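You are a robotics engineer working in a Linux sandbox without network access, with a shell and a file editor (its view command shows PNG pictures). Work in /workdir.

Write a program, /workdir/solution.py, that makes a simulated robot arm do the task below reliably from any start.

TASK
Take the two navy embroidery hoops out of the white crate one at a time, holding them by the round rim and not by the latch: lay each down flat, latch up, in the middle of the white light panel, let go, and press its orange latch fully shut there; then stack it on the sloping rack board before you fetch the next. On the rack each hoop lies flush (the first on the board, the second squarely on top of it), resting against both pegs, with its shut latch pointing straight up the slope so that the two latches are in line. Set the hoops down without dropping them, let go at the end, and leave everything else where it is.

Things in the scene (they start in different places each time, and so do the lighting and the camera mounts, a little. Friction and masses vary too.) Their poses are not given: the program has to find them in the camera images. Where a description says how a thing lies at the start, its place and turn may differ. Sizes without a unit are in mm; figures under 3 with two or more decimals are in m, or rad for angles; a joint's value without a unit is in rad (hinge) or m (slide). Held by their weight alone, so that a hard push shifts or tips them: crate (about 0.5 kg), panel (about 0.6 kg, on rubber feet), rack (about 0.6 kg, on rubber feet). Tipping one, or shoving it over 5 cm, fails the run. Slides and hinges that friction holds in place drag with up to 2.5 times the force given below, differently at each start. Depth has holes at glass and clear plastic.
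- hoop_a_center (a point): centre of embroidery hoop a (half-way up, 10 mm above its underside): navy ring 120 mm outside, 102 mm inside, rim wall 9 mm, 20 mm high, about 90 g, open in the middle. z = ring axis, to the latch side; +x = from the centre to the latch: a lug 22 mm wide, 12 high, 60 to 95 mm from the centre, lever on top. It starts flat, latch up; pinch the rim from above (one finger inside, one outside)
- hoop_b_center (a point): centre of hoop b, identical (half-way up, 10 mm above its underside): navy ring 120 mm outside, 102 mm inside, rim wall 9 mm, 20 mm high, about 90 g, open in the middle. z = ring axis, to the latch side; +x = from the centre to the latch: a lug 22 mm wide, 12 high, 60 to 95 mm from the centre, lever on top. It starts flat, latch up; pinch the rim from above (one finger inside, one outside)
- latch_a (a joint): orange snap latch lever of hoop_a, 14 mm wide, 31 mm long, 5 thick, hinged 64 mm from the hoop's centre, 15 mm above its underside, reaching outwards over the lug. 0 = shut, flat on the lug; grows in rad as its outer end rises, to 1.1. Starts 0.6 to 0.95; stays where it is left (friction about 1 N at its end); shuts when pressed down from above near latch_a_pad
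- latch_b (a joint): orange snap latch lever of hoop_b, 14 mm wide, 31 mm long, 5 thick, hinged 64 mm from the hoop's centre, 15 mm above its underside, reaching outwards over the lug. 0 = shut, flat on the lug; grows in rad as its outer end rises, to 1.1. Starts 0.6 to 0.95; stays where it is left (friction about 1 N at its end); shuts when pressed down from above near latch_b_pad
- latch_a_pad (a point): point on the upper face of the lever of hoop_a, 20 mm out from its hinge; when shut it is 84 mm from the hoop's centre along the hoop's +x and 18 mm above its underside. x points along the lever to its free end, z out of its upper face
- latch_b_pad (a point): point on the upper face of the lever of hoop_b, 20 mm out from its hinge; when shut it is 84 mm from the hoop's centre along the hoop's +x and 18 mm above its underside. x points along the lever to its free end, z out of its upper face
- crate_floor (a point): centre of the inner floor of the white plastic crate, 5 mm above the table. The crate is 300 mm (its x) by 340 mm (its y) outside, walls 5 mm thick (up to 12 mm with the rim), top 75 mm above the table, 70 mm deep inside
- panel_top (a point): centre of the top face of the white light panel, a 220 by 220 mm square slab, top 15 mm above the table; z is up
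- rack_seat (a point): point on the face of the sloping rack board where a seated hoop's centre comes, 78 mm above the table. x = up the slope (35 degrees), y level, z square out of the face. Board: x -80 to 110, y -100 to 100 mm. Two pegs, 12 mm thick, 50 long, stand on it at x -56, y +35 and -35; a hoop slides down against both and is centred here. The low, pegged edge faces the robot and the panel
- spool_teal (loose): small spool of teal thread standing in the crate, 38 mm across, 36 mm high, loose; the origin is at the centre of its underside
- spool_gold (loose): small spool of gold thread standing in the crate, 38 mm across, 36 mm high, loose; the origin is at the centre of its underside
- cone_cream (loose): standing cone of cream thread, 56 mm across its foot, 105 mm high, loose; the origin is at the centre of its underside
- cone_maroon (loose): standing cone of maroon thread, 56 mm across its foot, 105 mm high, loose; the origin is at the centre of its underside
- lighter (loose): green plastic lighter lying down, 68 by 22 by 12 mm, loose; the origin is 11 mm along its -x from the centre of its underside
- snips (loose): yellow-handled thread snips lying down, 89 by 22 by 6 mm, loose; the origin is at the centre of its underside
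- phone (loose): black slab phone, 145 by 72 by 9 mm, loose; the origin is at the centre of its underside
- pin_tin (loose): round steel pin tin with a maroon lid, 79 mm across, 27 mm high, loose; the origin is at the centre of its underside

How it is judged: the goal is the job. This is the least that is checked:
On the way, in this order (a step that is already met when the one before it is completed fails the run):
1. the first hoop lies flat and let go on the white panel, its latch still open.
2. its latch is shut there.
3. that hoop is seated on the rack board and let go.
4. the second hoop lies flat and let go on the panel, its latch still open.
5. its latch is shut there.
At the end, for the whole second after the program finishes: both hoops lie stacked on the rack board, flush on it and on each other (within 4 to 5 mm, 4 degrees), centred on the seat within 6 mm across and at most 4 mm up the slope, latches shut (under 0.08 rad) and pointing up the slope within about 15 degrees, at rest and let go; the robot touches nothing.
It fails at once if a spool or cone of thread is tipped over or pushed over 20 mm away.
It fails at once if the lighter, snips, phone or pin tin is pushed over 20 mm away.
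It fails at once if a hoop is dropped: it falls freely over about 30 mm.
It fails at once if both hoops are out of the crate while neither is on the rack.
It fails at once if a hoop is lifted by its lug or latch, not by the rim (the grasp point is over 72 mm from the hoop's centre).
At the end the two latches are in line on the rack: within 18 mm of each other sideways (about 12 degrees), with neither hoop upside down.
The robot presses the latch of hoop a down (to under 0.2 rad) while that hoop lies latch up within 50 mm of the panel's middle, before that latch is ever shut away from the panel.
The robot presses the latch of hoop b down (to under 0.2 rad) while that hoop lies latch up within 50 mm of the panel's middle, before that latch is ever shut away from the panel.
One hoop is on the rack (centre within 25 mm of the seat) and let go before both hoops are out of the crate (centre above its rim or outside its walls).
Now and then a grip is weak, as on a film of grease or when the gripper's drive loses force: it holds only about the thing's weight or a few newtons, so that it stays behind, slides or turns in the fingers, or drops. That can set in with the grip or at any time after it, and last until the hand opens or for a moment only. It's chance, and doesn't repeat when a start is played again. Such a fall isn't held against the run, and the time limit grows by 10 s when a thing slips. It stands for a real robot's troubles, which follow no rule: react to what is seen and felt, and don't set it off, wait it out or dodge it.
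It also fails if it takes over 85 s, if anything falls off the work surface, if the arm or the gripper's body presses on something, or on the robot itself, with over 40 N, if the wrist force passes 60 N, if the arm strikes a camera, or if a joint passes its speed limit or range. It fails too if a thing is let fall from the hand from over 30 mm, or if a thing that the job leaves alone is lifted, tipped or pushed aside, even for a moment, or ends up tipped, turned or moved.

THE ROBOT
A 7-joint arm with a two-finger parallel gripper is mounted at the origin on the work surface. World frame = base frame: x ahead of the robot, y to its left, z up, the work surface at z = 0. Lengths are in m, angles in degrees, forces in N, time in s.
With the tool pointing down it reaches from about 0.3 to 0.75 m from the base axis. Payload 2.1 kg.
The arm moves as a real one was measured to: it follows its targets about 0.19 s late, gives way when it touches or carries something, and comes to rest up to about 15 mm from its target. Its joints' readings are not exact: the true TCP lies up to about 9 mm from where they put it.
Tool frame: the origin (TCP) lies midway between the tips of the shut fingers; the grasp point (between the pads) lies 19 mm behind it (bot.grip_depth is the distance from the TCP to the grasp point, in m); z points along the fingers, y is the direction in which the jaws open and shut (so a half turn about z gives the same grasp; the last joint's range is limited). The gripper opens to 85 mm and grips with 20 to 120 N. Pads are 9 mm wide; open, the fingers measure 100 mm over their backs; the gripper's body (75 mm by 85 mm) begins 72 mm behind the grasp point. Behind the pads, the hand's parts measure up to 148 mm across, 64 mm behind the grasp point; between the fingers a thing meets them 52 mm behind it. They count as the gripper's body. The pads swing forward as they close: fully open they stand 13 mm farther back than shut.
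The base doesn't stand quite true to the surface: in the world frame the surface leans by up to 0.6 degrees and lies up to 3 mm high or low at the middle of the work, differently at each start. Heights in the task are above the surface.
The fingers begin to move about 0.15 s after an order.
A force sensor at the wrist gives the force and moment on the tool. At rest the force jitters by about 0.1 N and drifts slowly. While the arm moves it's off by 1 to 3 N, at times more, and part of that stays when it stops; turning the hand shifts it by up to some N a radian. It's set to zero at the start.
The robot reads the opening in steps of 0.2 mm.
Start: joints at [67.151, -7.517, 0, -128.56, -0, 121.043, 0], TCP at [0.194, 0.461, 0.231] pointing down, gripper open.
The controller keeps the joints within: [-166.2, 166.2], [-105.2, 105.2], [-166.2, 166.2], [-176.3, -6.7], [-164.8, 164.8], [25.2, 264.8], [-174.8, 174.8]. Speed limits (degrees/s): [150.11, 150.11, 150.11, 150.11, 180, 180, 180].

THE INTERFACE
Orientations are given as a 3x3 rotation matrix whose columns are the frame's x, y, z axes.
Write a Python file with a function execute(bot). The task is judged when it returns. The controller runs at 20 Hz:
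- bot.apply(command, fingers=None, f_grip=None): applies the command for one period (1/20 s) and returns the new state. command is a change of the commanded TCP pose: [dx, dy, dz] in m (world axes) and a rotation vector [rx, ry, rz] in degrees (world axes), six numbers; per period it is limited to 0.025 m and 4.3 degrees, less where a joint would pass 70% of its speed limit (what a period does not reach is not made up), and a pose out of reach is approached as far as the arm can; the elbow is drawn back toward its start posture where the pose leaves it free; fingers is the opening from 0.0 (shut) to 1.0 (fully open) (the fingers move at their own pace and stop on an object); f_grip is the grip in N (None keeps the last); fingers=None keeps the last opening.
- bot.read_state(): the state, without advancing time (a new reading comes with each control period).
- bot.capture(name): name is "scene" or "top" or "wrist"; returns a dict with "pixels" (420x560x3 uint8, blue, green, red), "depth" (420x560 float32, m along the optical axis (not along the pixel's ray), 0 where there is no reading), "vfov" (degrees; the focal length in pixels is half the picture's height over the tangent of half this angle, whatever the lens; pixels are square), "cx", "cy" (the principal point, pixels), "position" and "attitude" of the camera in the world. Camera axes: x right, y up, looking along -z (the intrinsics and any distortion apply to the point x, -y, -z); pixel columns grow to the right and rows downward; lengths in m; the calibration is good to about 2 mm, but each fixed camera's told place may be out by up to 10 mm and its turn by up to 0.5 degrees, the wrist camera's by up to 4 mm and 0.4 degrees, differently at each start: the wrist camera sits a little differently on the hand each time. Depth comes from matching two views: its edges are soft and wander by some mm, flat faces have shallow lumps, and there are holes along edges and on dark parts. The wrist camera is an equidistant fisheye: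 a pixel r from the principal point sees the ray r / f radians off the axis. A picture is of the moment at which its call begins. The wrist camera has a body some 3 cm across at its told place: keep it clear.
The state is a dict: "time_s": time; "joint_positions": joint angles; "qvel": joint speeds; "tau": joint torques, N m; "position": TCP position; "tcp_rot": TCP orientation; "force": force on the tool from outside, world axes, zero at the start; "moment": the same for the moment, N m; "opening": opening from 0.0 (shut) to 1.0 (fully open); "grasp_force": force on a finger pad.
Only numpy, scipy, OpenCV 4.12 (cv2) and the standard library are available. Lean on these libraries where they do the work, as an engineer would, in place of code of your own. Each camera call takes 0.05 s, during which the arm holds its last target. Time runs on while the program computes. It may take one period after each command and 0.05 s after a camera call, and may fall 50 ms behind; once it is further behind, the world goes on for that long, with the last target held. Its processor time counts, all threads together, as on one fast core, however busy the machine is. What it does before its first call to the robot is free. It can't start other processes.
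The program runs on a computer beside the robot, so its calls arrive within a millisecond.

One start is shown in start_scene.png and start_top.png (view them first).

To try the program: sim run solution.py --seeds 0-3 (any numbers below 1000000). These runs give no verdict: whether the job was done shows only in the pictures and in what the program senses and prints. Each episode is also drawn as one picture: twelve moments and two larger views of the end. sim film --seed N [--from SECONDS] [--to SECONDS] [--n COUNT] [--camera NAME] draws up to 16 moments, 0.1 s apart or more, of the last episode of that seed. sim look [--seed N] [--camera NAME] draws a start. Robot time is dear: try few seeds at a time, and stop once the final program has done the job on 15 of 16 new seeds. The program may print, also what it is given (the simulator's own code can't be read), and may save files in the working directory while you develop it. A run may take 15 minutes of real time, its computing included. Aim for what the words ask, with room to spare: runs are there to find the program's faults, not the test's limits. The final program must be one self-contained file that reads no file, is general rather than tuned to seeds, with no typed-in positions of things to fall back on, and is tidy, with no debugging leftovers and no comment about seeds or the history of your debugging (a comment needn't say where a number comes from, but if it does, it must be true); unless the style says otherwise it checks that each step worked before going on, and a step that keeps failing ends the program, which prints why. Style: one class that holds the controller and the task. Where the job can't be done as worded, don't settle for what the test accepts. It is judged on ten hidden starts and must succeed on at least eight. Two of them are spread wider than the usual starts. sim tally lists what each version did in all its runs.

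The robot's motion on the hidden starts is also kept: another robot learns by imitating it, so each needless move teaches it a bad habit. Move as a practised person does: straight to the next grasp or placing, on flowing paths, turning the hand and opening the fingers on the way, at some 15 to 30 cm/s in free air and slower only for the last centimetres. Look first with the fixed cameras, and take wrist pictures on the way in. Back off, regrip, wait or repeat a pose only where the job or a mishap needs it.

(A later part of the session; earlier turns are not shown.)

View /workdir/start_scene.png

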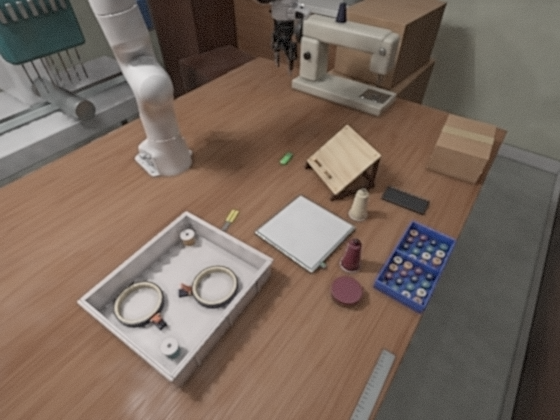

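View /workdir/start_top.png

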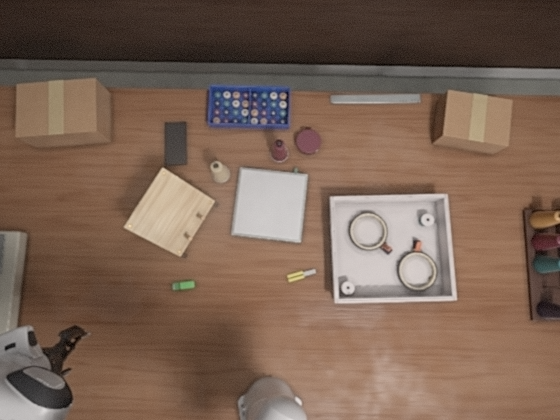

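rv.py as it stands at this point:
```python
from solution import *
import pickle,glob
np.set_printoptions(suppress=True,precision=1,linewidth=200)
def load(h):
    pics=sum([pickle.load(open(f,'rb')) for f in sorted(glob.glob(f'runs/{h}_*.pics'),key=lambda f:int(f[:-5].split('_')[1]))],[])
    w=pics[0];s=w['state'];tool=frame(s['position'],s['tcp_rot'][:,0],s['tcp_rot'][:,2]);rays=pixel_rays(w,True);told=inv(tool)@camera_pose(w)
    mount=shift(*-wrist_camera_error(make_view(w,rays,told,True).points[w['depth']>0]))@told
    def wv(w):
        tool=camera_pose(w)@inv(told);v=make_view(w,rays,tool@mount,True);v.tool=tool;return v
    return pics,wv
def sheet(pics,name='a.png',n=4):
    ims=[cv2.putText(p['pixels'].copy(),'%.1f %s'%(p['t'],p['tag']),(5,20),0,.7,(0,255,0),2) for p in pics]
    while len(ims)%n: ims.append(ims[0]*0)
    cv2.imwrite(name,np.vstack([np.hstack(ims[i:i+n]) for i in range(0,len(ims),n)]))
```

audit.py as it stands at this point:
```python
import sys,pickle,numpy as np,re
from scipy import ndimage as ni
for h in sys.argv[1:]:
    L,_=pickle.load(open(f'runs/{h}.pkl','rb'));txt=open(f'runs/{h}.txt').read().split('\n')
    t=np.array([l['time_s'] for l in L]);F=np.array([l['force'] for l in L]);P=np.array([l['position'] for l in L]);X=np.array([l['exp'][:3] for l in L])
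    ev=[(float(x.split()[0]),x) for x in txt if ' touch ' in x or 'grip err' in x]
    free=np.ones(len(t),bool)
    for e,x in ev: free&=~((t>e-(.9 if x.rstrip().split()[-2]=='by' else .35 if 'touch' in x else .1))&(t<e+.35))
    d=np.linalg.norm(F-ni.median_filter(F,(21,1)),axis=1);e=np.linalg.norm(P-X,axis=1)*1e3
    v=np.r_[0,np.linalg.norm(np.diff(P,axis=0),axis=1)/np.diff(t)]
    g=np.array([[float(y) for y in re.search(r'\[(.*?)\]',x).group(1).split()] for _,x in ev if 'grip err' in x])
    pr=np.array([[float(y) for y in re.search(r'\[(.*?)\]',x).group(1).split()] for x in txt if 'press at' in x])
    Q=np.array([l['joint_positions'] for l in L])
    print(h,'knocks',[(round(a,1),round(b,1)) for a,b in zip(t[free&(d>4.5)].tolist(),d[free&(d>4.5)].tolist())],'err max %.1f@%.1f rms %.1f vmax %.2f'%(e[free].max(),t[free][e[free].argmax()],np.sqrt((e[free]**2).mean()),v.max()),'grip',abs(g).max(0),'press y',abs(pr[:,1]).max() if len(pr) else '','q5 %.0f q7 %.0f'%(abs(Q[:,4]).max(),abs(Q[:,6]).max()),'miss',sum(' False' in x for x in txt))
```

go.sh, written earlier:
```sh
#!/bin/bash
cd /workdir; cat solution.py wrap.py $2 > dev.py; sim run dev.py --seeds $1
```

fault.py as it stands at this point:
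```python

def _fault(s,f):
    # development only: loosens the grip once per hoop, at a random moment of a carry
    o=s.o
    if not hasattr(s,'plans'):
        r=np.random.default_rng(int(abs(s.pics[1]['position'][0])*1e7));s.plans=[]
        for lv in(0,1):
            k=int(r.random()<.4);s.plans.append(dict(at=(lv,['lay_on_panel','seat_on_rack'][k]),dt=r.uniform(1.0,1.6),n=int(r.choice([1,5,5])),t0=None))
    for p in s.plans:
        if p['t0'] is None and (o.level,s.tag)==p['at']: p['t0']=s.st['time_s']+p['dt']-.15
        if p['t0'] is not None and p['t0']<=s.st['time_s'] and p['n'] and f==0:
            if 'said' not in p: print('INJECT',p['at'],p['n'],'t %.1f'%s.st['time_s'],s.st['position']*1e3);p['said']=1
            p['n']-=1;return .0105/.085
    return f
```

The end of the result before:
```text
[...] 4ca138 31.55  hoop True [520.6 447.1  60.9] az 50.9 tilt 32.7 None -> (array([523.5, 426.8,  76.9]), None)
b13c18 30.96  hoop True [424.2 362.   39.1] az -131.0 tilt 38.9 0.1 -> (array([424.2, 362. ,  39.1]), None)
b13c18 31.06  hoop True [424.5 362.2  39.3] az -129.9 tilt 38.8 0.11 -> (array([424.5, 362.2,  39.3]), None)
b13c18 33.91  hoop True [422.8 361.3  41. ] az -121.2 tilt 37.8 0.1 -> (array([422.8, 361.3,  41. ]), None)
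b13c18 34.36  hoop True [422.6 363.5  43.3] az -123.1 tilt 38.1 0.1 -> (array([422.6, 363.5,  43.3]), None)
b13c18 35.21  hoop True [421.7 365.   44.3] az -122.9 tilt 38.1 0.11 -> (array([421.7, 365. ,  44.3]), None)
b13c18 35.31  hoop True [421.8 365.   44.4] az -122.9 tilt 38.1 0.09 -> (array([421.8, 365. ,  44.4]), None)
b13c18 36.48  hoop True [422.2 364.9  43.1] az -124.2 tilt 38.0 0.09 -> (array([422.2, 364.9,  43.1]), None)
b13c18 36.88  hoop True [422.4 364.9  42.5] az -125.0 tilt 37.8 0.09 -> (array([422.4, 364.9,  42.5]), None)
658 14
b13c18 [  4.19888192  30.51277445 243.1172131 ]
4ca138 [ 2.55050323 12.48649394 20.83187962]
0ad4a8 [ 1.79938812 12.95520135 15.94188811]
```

```bash
cd /workdir; sed -i 's/r.choice(\[1,5,5\])/r.choice([1,5,5])/' fault.py; ./go.sh 30-31 fault.py | grep -v -E 'drawn|printed';  sed -i 's/r.choice(\[1,5,5\])/r.choice([2,5,5])/; s/r.uniform(1.0,1.6)/r.uniform(.9,1.7)/' fault.py; ./go.sh 36-40 fault.py | grep -v -E 'drawn|printed'
```

```text
seed 30: ran (36.08 s, 0.17 s of it while the program computed)
  peaks (forces smoothed over 0.04 s; joint_speed as a share of its limit): {'wrist_N': 10.33, 'joint_speed': 0.49}
    INJECT (0, 'seat_on_rack') 1 t 11.5 [463.4 173.3  86.7]
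    11.7 s, hoop 1: the grip went weak
    15.2 SEATED [-1.1  0.1  0.2] az -0.6 tilt 0.2 lever 0.0
    INJECT (1, 'seat_on_rack') 5 t 26.9 [467.  172.   85.8]
    27.1 s, hoop 2: the grip went weak
    34.3 SEATED [-1.   0.   0.2] az 0.3 tilt 0.2 lever 0.0
    Both hoops are stacked on the rack.
    id 4ca138
seed 31: ran (54.12 s, 0.27 s of it while the program computed)
  peaks (forces smoothed over 0.04 s; joint_speed as a share of its limit): {'wrist_N': 10.48, 'joint_speed': 0.49}
    INJECT (0, 'lay_on_panel') 1 t 5.2 [ 490.6 -124.3  104.2]
    5.4 s, hoop 1: the grip went weak
    11.6 s, hoop 1: the grip went weak
    18.0 SEATED [-0.6  0.5 -0.3] az -0.2 tilt 0.5 lever 0.01
    22.0 s, hoop 2: the grip went weak
    27.1 s, hoop 2: the hand ran into something
    30.4 s, hoop 2: the hoop lies otherwise than expected
    INJECT (1, 'seat_on_rack') 5 t 35.8 [413.1 262.8  93.6]
    36.0 s, hoop 2: the grip went weak
    41.2 s, hoop 2: the hoop has turned in the fingers
    52.3 SEATED [-0.5  0.6 -0.3] az -0.5 tilt 0.4 lever 0.01
    Both hoops are stacked on the rack.
    id b13c18
2 run
seed 36: ran (49.59 s, 0.34 s of it while the program computed)
  peaks (forces smoothed over 0.04 s; joint_speed as a share of its limit): {'wrist_N': 14.55, 'joint_speed': 0.63}
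    INJECT (0, 'seat_on_rack') 5 t 12.2 [446.3 -25.3  75. ]
    12.3 s, hoop 1: the grip went weak
    23.4 SEATED [-0.6  1.  -0.4] az 0.1 tilt 0.5 lever 0.01
    INJECT (1, 'seat_on_rack') 5 t 34.6 [474.5 -31.2  72.1]
    34.8 s, hoop 2: the grip went weak
    39.8 s, hoop 2: the hand ran into something
    47.8 SEATED [-0.5  0.7 -0.3] az 0.4 tilt 0.4 lever 0.02
    Both hoops are stacked on the rack.
    id d7e620
seed 37: ran (45.03 s, 0.38 s of it while the program computed)
  peaks (forces smoothed over 0.04 s; joint_speed as a share of its limit): {'wrist_N': 10.41, 'joint_speed': 0.62}
    INJECT (0, 'seat_on_rack') 2 t 12.3 [455.6  25.4  70.2]
    12.5 s, hoop 1: the grip went weak
    23.4 SEATED [-0.7  0.3 -0.1] az -0.3 tilt 0.2 lever 0.0
    INJECT (1, 'lay_on_panel') 5 t 28.7 [ 482.1 -246.1  104. ]
    28.9 s, hoop 2: the grip went weak
    43.3 SEATED [-0.6  0.1 -0. ] az -0.6 tilt 0.2 lever 0.01
    Both hoops are stacked on the rack.
    id ec811b
seed 38: ran (38.05 s, 0.25 s of it while the program computed)
  peaks (forces smoothed over 0.04 s; joint_speed as a share of its limit): {'wrist_N': 11.47, 'joint_speed': 0.7}
    INJECT (0, 'lay_on_panel') 5 t 5.5 [ 539.9 -219.   104.4]
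    5.7 s, hoop 1: the grip went weak
    8.5 s, hoop 1: the hand ran into something
    18.7 SEATED [-0.7  0.4 -0. ] az 0.3 tilt 0.2 lever -0.0
    INJECT (1, 'lay_on_panel') 5 t 22.7 [ 480.9 -205.1  102.8]
    22.9 s, hoop 2: the grip went weak
    36.3 SEATED [-0.7  0.4  0. ] az -0.4 tilt 0.1 lever 0.0
    Both hoops are stacked on the rack.
    id 4cf3f0
seed 39: ran (35.73 s, 0.17 s of it while the program computed)
  peaks (forces smoothed over 0.04 s; joint_speed as a share of its limit): {'wrist_N': 11.12, 'joint_speed': 0.53}
    INJECT (0, 'seat_on_rack') 2 t 11.0 [470.1 151.   89.8]
    11.2 s, hoop 1: the grip went weak
    14.5 SEATED [-0.6  0.4  0.1] az -0.0 tilt 0.0 lever -0.01
    INJECT (1, 'lay_on_panel') 2 t 18.7 [ 448.2 -153.7  103.8]
    18.9 s, hoop 2: the grip went weak
    23.9 s, hoop 2: the hand ran into something
    34.0 SEATED [-0.8  0.3  0.2] az 0.8 tilt 0.0 lever -0.01
    Both hoops are stacked on the rack.
    id 8d3a4c
seed 40: ran (38.65 s, 0.2 s of it while the program computed)
  peaks (forces smoothed over 0.04 s; joint_speed as a share of its limit): {'wrist_N': 11.59, 'joint_speed': 0.56}
    INJECT (0, 'lay_on_panel') 5 t 5.7 [530.3 -96.5 103.1]
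    5.9 s, hoop 1: the grip went weak
    19.2 SEATED [-1.2 -0.4  0.4] az 0.1 tilt 0.4 lever -0.01
    INJECT (1, 'lay_on_panel') 2 t 24.0 [ 586.8 -131.8  103.2]
    24.2 s, hoop 2: the grip went weak
    36.9 SEATED [-1.  -0.4  0.5] az -0.2 tilt 0.5 lever 0.0
    Both hoops are stacked on the rack.
    id ec0d16
5 run
```

```bash
cd /workdir; python3 -c "
from rv import *
S=[]
for h,t in(('b13c18',27.1),('d7e620',39.8),('4cf3f0',8.5),('8d3a4c',23.9)):
  L,_=pickle.load(open(f'runs/{h}.pkl','rb'));print(h)
  for l in L:
    if t-.25<l['time_s']<t+.15: print(' %.2f'%l['time_s'],l['tag'],l['position']*1e3,(l['position']-l['exp'][:3])*1e3,l['force'],'%.1f %.0f'%(l['opening']*85,l['grasp_force']))
  print(*[x for x in open(f'runs/{h}.txt') if t-2.5<float(x.split()[0])<t+1.5])
  pics,wv=load(h);i=np.searchsorted([p['t'] for p in pics],t);S+=pics[i-2:i+2]
sheet(S)"; python3 audit.py 4ca138 b13c18 d7e620 ec811b 4cf3f0 8d3a4c ec0d16
```

View /workdir/a.png

```text
b13c18
 26.90 lay_on_panel [415.1   7.3  26.8] [-1.  -1.1 -1.5] [-1.3 -4.  -1. ] 4.4 61
 26.95 lay_on_panel [415.6   7.3  26. ] [-0.5 -1.1 -1.1] [-1.2 -4.3 -0.9] 4.4 61
 27.00 lay_on_panel [415.8   7.4  25. ] [-0.4 -1.  -0.8] [-0.7 -4.2 -1.1] 4.4 61
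 27.05 lay_on_panel [415.7   7.7  23.9] [-0.4 -0.8 -0.6] [-1.  -4.1 -0.8] 4.4 61
 27.10 lay_on_panel [415.6   8.   22.8] [-0.5 -0.4 -0.5] [-1.3 -3.8 -0.7] 4.4 61
 27.15 lay_on_panel [415.8   8.2  22. ] [-0.4 -0.2 -0.1] [-9.  -3.6 17.5] 4.4 63
 27.20 recover [415.9   8.1  22.1] [ 0.1 -0.1  0.1] [-4.1 -3.3  6.1] 4.4 61
25.90  held True [ -3.1 -55.4   5.4] az -45.0 tilt 0.1
 25.95  panel True [461.8  40.6  17.4] az 2.0 tilt 1.5
 26.35  held True [ -3.1 -55.4   5.4] az -45.0 tilt 0.1
 26.40  panel True [462.7  38.8  18.5] az 2.2 tilt 1.5
 27.15 > recover
 27.60  held True [ -3.2 -55.3   5.4] az -45.0 tilt 0.3
 27.60  plan cost 2.2 grip -132 bearing 30
 27.60 > lay_on_panel
 28.20  held True [ -3.2 -55.4   5.5] az -45.0 tilt 0.1
 28.25  panel True [462.2  38.9  18.3] az 2.2 tilt 1.5
 28.55  held True [ -3.2 -55.4   5.4] az -45.0 tilt 0.2

d7e620
 39.59 lay_on_panel [384.9 -49.6  28.8] [-0.6  0.9 -1.5] [-1.   4.3 -1.7] 4.4 62
 39.64 lay_on_panel [384.8 -49.6  27.5] [-0.7  0.8 -1.6] [-0.7  4.3 -1.4] 4.4 62
 39.69 lay_on_panel [384.9 -49.6  26.4] [-0.6  0.8 -1.5] [-0.6  4.3 -1.2] 4.4 62
 39.74 lay_on_panel [385.  -49.7  25.4] [-0.5  0.8 -1.3] [-1.   4.1 -0.8] 4.4 62
 39.79 lay_on_panel [385.1 -49.7  24.5] [-0.4  0.7 -0.9] [-7.5  5.  18.8] 4.4 64
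 39.84 recover [385.4 -49.7  24.6] [ 0.2 -0.   0.1] [-1.8  4.6  3. ] 4.4 62
 39.89 recover [385.4 -49.7  24.6] [ 0.3 -0.   0.1] [-4.1  5.   5.6] 4.4 63
 39.94 recover [385.4 -49.7  24.6] [ 0.3 -0.   0.2] [-0.9  4.1 -0.3] 4.4 62
37.89  grip err [ 0.2  0.2 -0.5] az 0.1 tilt 0.1 gap 4.4
 37.89 > lay_on_panel
 38.74  held True [ -0.4 -55.    5.4] az -150.6 tilt 0.4
 38.79  panel True [436.9 -77.2  19.4] az 90.4 tilt 0.2
 39.09  held True [ -0.3 -55.    5.4] az -150.5 tilt 0.4
 39.14  panel True [433.1 -78.1  19.6] az 89.4 tilt 0.3
 39.79 > recover
 40.24  held True [ -0.4 -54.9   5.3] az -150.5 tilt 0.5
 40.24  plan cost 2.2 grip 120 bearing 45
 40.24 > lay_on_panel
 40.34  held True [ -0.4 -55.    5.3] az -150.4 tilt 0.5
 40.39  panel True [429.1 -79.2  19.9] az 90.5 tilt 0.3
 40.64  held True [ -0.4 -54.9   5.3] az -150.4 tilt 0.4
 40.69  panel True [429.4 -79.1  19.9] az 90.4 tilt 0.3

4cf3f0
 8.28 lay_on_panel [437.5  37.9  35.4] [ 0.4 -4.5  7.7] [-1.2  1.  -1.1] 5.0 55
 8.33 lay_on_panel [437.4  38.3  33.9] [ 0.4 -4.   7.5] [-1.5  0.9 -1.3] 5.0 55
 8.38 lay_on_panel [437.4  38.7  32.4] [ 0.4 -3.6  7.3] [-1.8  1.2 -1.4] 5.0 55
 8.43 lay_on_panel [437.4  39.1  30.9] [ 0.4 -3.3  7.1] [-1.3  0.9 -1. ] 5.0 54
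 8.48 lay_on_panel [437.6  39.1  29.7] [ 0.5 -3.2  7. ] [-13.4   1.5  20.9] 5.0 59
 8.53 recover [437.9  39.2  29.9] [0.4 0.1 0.2] [-3.4  0.9  2.8] 5.0 55
 8.58 recover [438.1  39.1  29.9] [ 0.2 -0.1 -0. ] [-5.1  2.3  5. ] 5.0 56
 8.63 recover [438.4  38.8  30. ] [ 0.5 -0.4  0.1] [-3.2  2.7 -0.1] 5.0 55
 6.18  held True [  2.5 -42.8  38.7] az -103.0 tilt 27.1
  6.18  plan cost 3.1 grip 165 bearing 45
  6.18 > lay_on_panel
  6.93  held True [  2.5 -42.8  38.8] az -103.3 tilt 27.1
  6.98  panel True [485.6  68.7  15. ] az 86.0 tilt 1.3
  7.28  held True [  2.5 -42.8  38.9] az -103.4 tilt 27.1
  7.33  panel True [485.8  70.1  15.6] az 85.0 tilt 1.4
  8.48 > recover
  8.98  held True [  2.4 -42.8  38.9] az -103.4 tilt 27.2
  8.98  plan cost 2.9 grip 165 bearing 45
  8.98 > lay_on_panel
  9.08  held True [  2.4 -42.8  38.9] az -103.2 tilt 27.3
  9.13  panel True [484.1  65.9  15.1] az 86.3 tilt 1.5
  9.38  held True [  2.5 -42.8  39. ] az -103.3 tilt 27.3
  9.43  panel True [484.7  66.4  15.1] az 86.1 tilt 1.5

8d3a4c
 23.68 lay_on_panel [418.6  27.9  25.7] [-0.2 -0.2 -0.9] [ 0.7 -1.  -0.8] 4.6 60
 23.73 lay_on_panel [418.6  27.8  24.5] [-0.2 -0.4 -0.8] [ 0.7 -0.9 -0.5] 4.6 60
 23.77 lay_on_panel [418.5  27.6  23.3] [-0.3 -0.6 -0.8] [ 0.2 -1.2 -0.5] 4.6 60
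 23.82 lay_on_panel [418.4  27.4  22.1] [-0.4 -0.8 -0.7] [ 0.5 -0.7 -1.2] 4.6 60
 23.88 lay_on_panel [418.5  27.3  21.1] [-0.3 -0.8 -0.5] [-6.5 -2.  19.1] 4.6 63
 23.93 recover [418.7  27.4  21.3] [0.2 0.1 0.1] [-1.3 -2.2  4. ] 4.6 61
 23.98 recover [418.7  27.4  21.3] [0.2 0.  0.1] [-1.9 -1.3  4.6] 4.6 61
 24.02 recover [418.7  27.3  21.3] [0.2 0.  0.2] [ 0.3 -0.9  0.8] 4.6 60
22.77  held True [  2.8 -55.4   4.5] az -15.0 tilt 0.3
 22.82  panel True [417.5  84.6  16.5] az 89.9 tilt 1.0
 23.12  held True [  2.8 -55.4   4.6] az -15.0 tilt 0.2
 23.18  panel True [421.7  83.6  17.1] az 89.8 tilt 1.1
 23.88 > recover
 24.32  held True [  2.6 -55.4   4.4] az -15.0 tilt 0.2
 24.32  plan cost 2.7 grip -108 bearing 45
 24.32 > lay_on_panel
 24.62  held True [  2.8 -55.3   4.5] az -15.0 tilt 0.3
 24.68  panel True [422.5  83.4  17.5] az 89.8 tilt 1.2
 24.98  held True [  2.8 -55.4   4.5] az -15.0 tilt 0.2
 25.02  panel True [423.1  86.8  17.3] az 89.9 tilt 1.2

4ca138 knocks [] err max 12.0@27.1 rms 2.2 vmax 0.33 grip [0.5 0.4 0.3] press y 1.3 q5 96 q7 54 miss 2
b13c18 knocks [(27.1, 19.6), (27.2, 7.2), (27.2, 7.2)] err max 3.8@16.0 rms 1.6 vmax 0.31 grip [0.7 0.7 0.8] press y 0.7 q5 111 q7 133 miss 1
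d7e620 knocks [(39.8, 20.2), (39.9, 7.3)] err max 6.0@32.8 rms 1.8 vmax 0.33 grip [0.8 1.1 0.6] press y 0.7 q5 97 q7 137 miss 0
ec811b knocks [] err max 11.5@15.9 rms 2.0 vmax 0.35 grip [0.8 1.  1. ] press y 1.1 q5 109 q7 126 miss 0
4cf3f0 knocks [(8.5, 25.0), (8.6, 7.2)] err max 27.1@7.7 rms 4.0 vmax 0.32 grip [0.8 0.5 0.6] press y 1.4 q5 115 q7 88 miss 0
8d3a4c knocks [(23.9, 20.9), (23.9, 5.0), (24.0, 5.7)] err max 8.7@7.1 rms 2.1 vmax 0.31 grip [0.8 0.6 0.3] press y 0.5 q5 106 q7 123 miss 1
ec0d16 knocks [] err max 6.4@29.9 rms 1.9 vmax 0.38 grip [1.1 0.5 1.1] press y 0.3 q5 103 q7 138 miss 0
```

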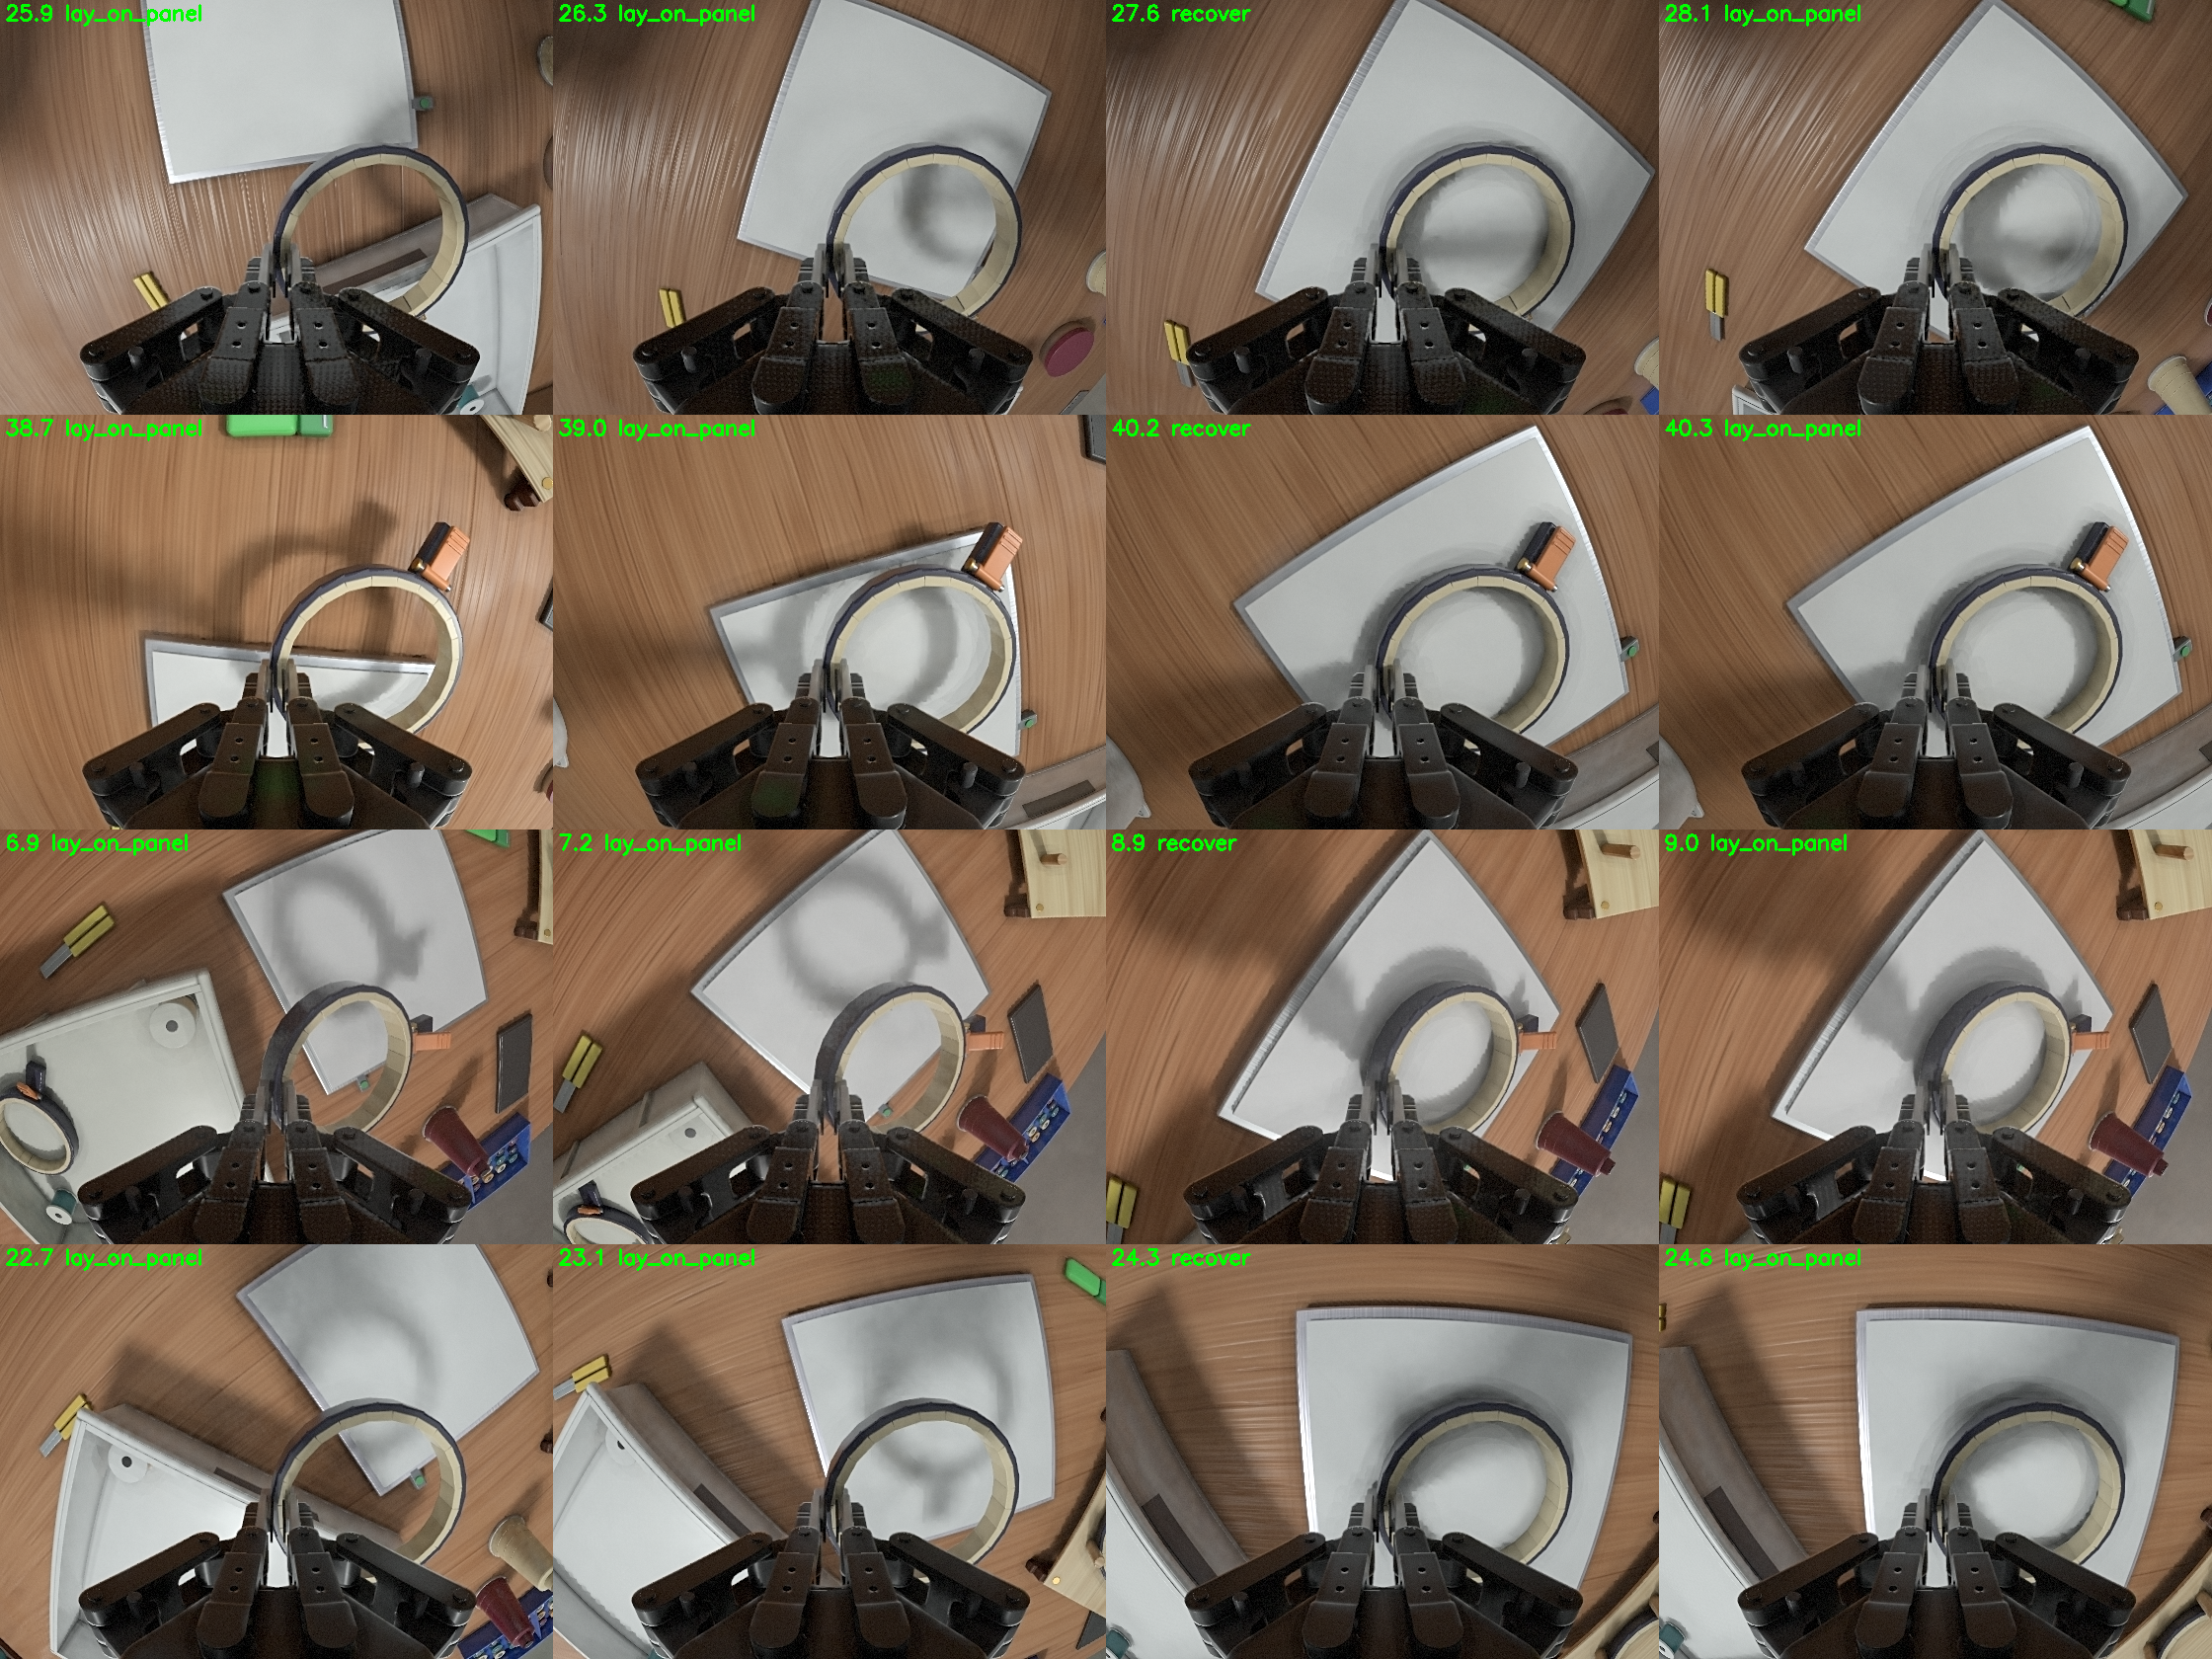

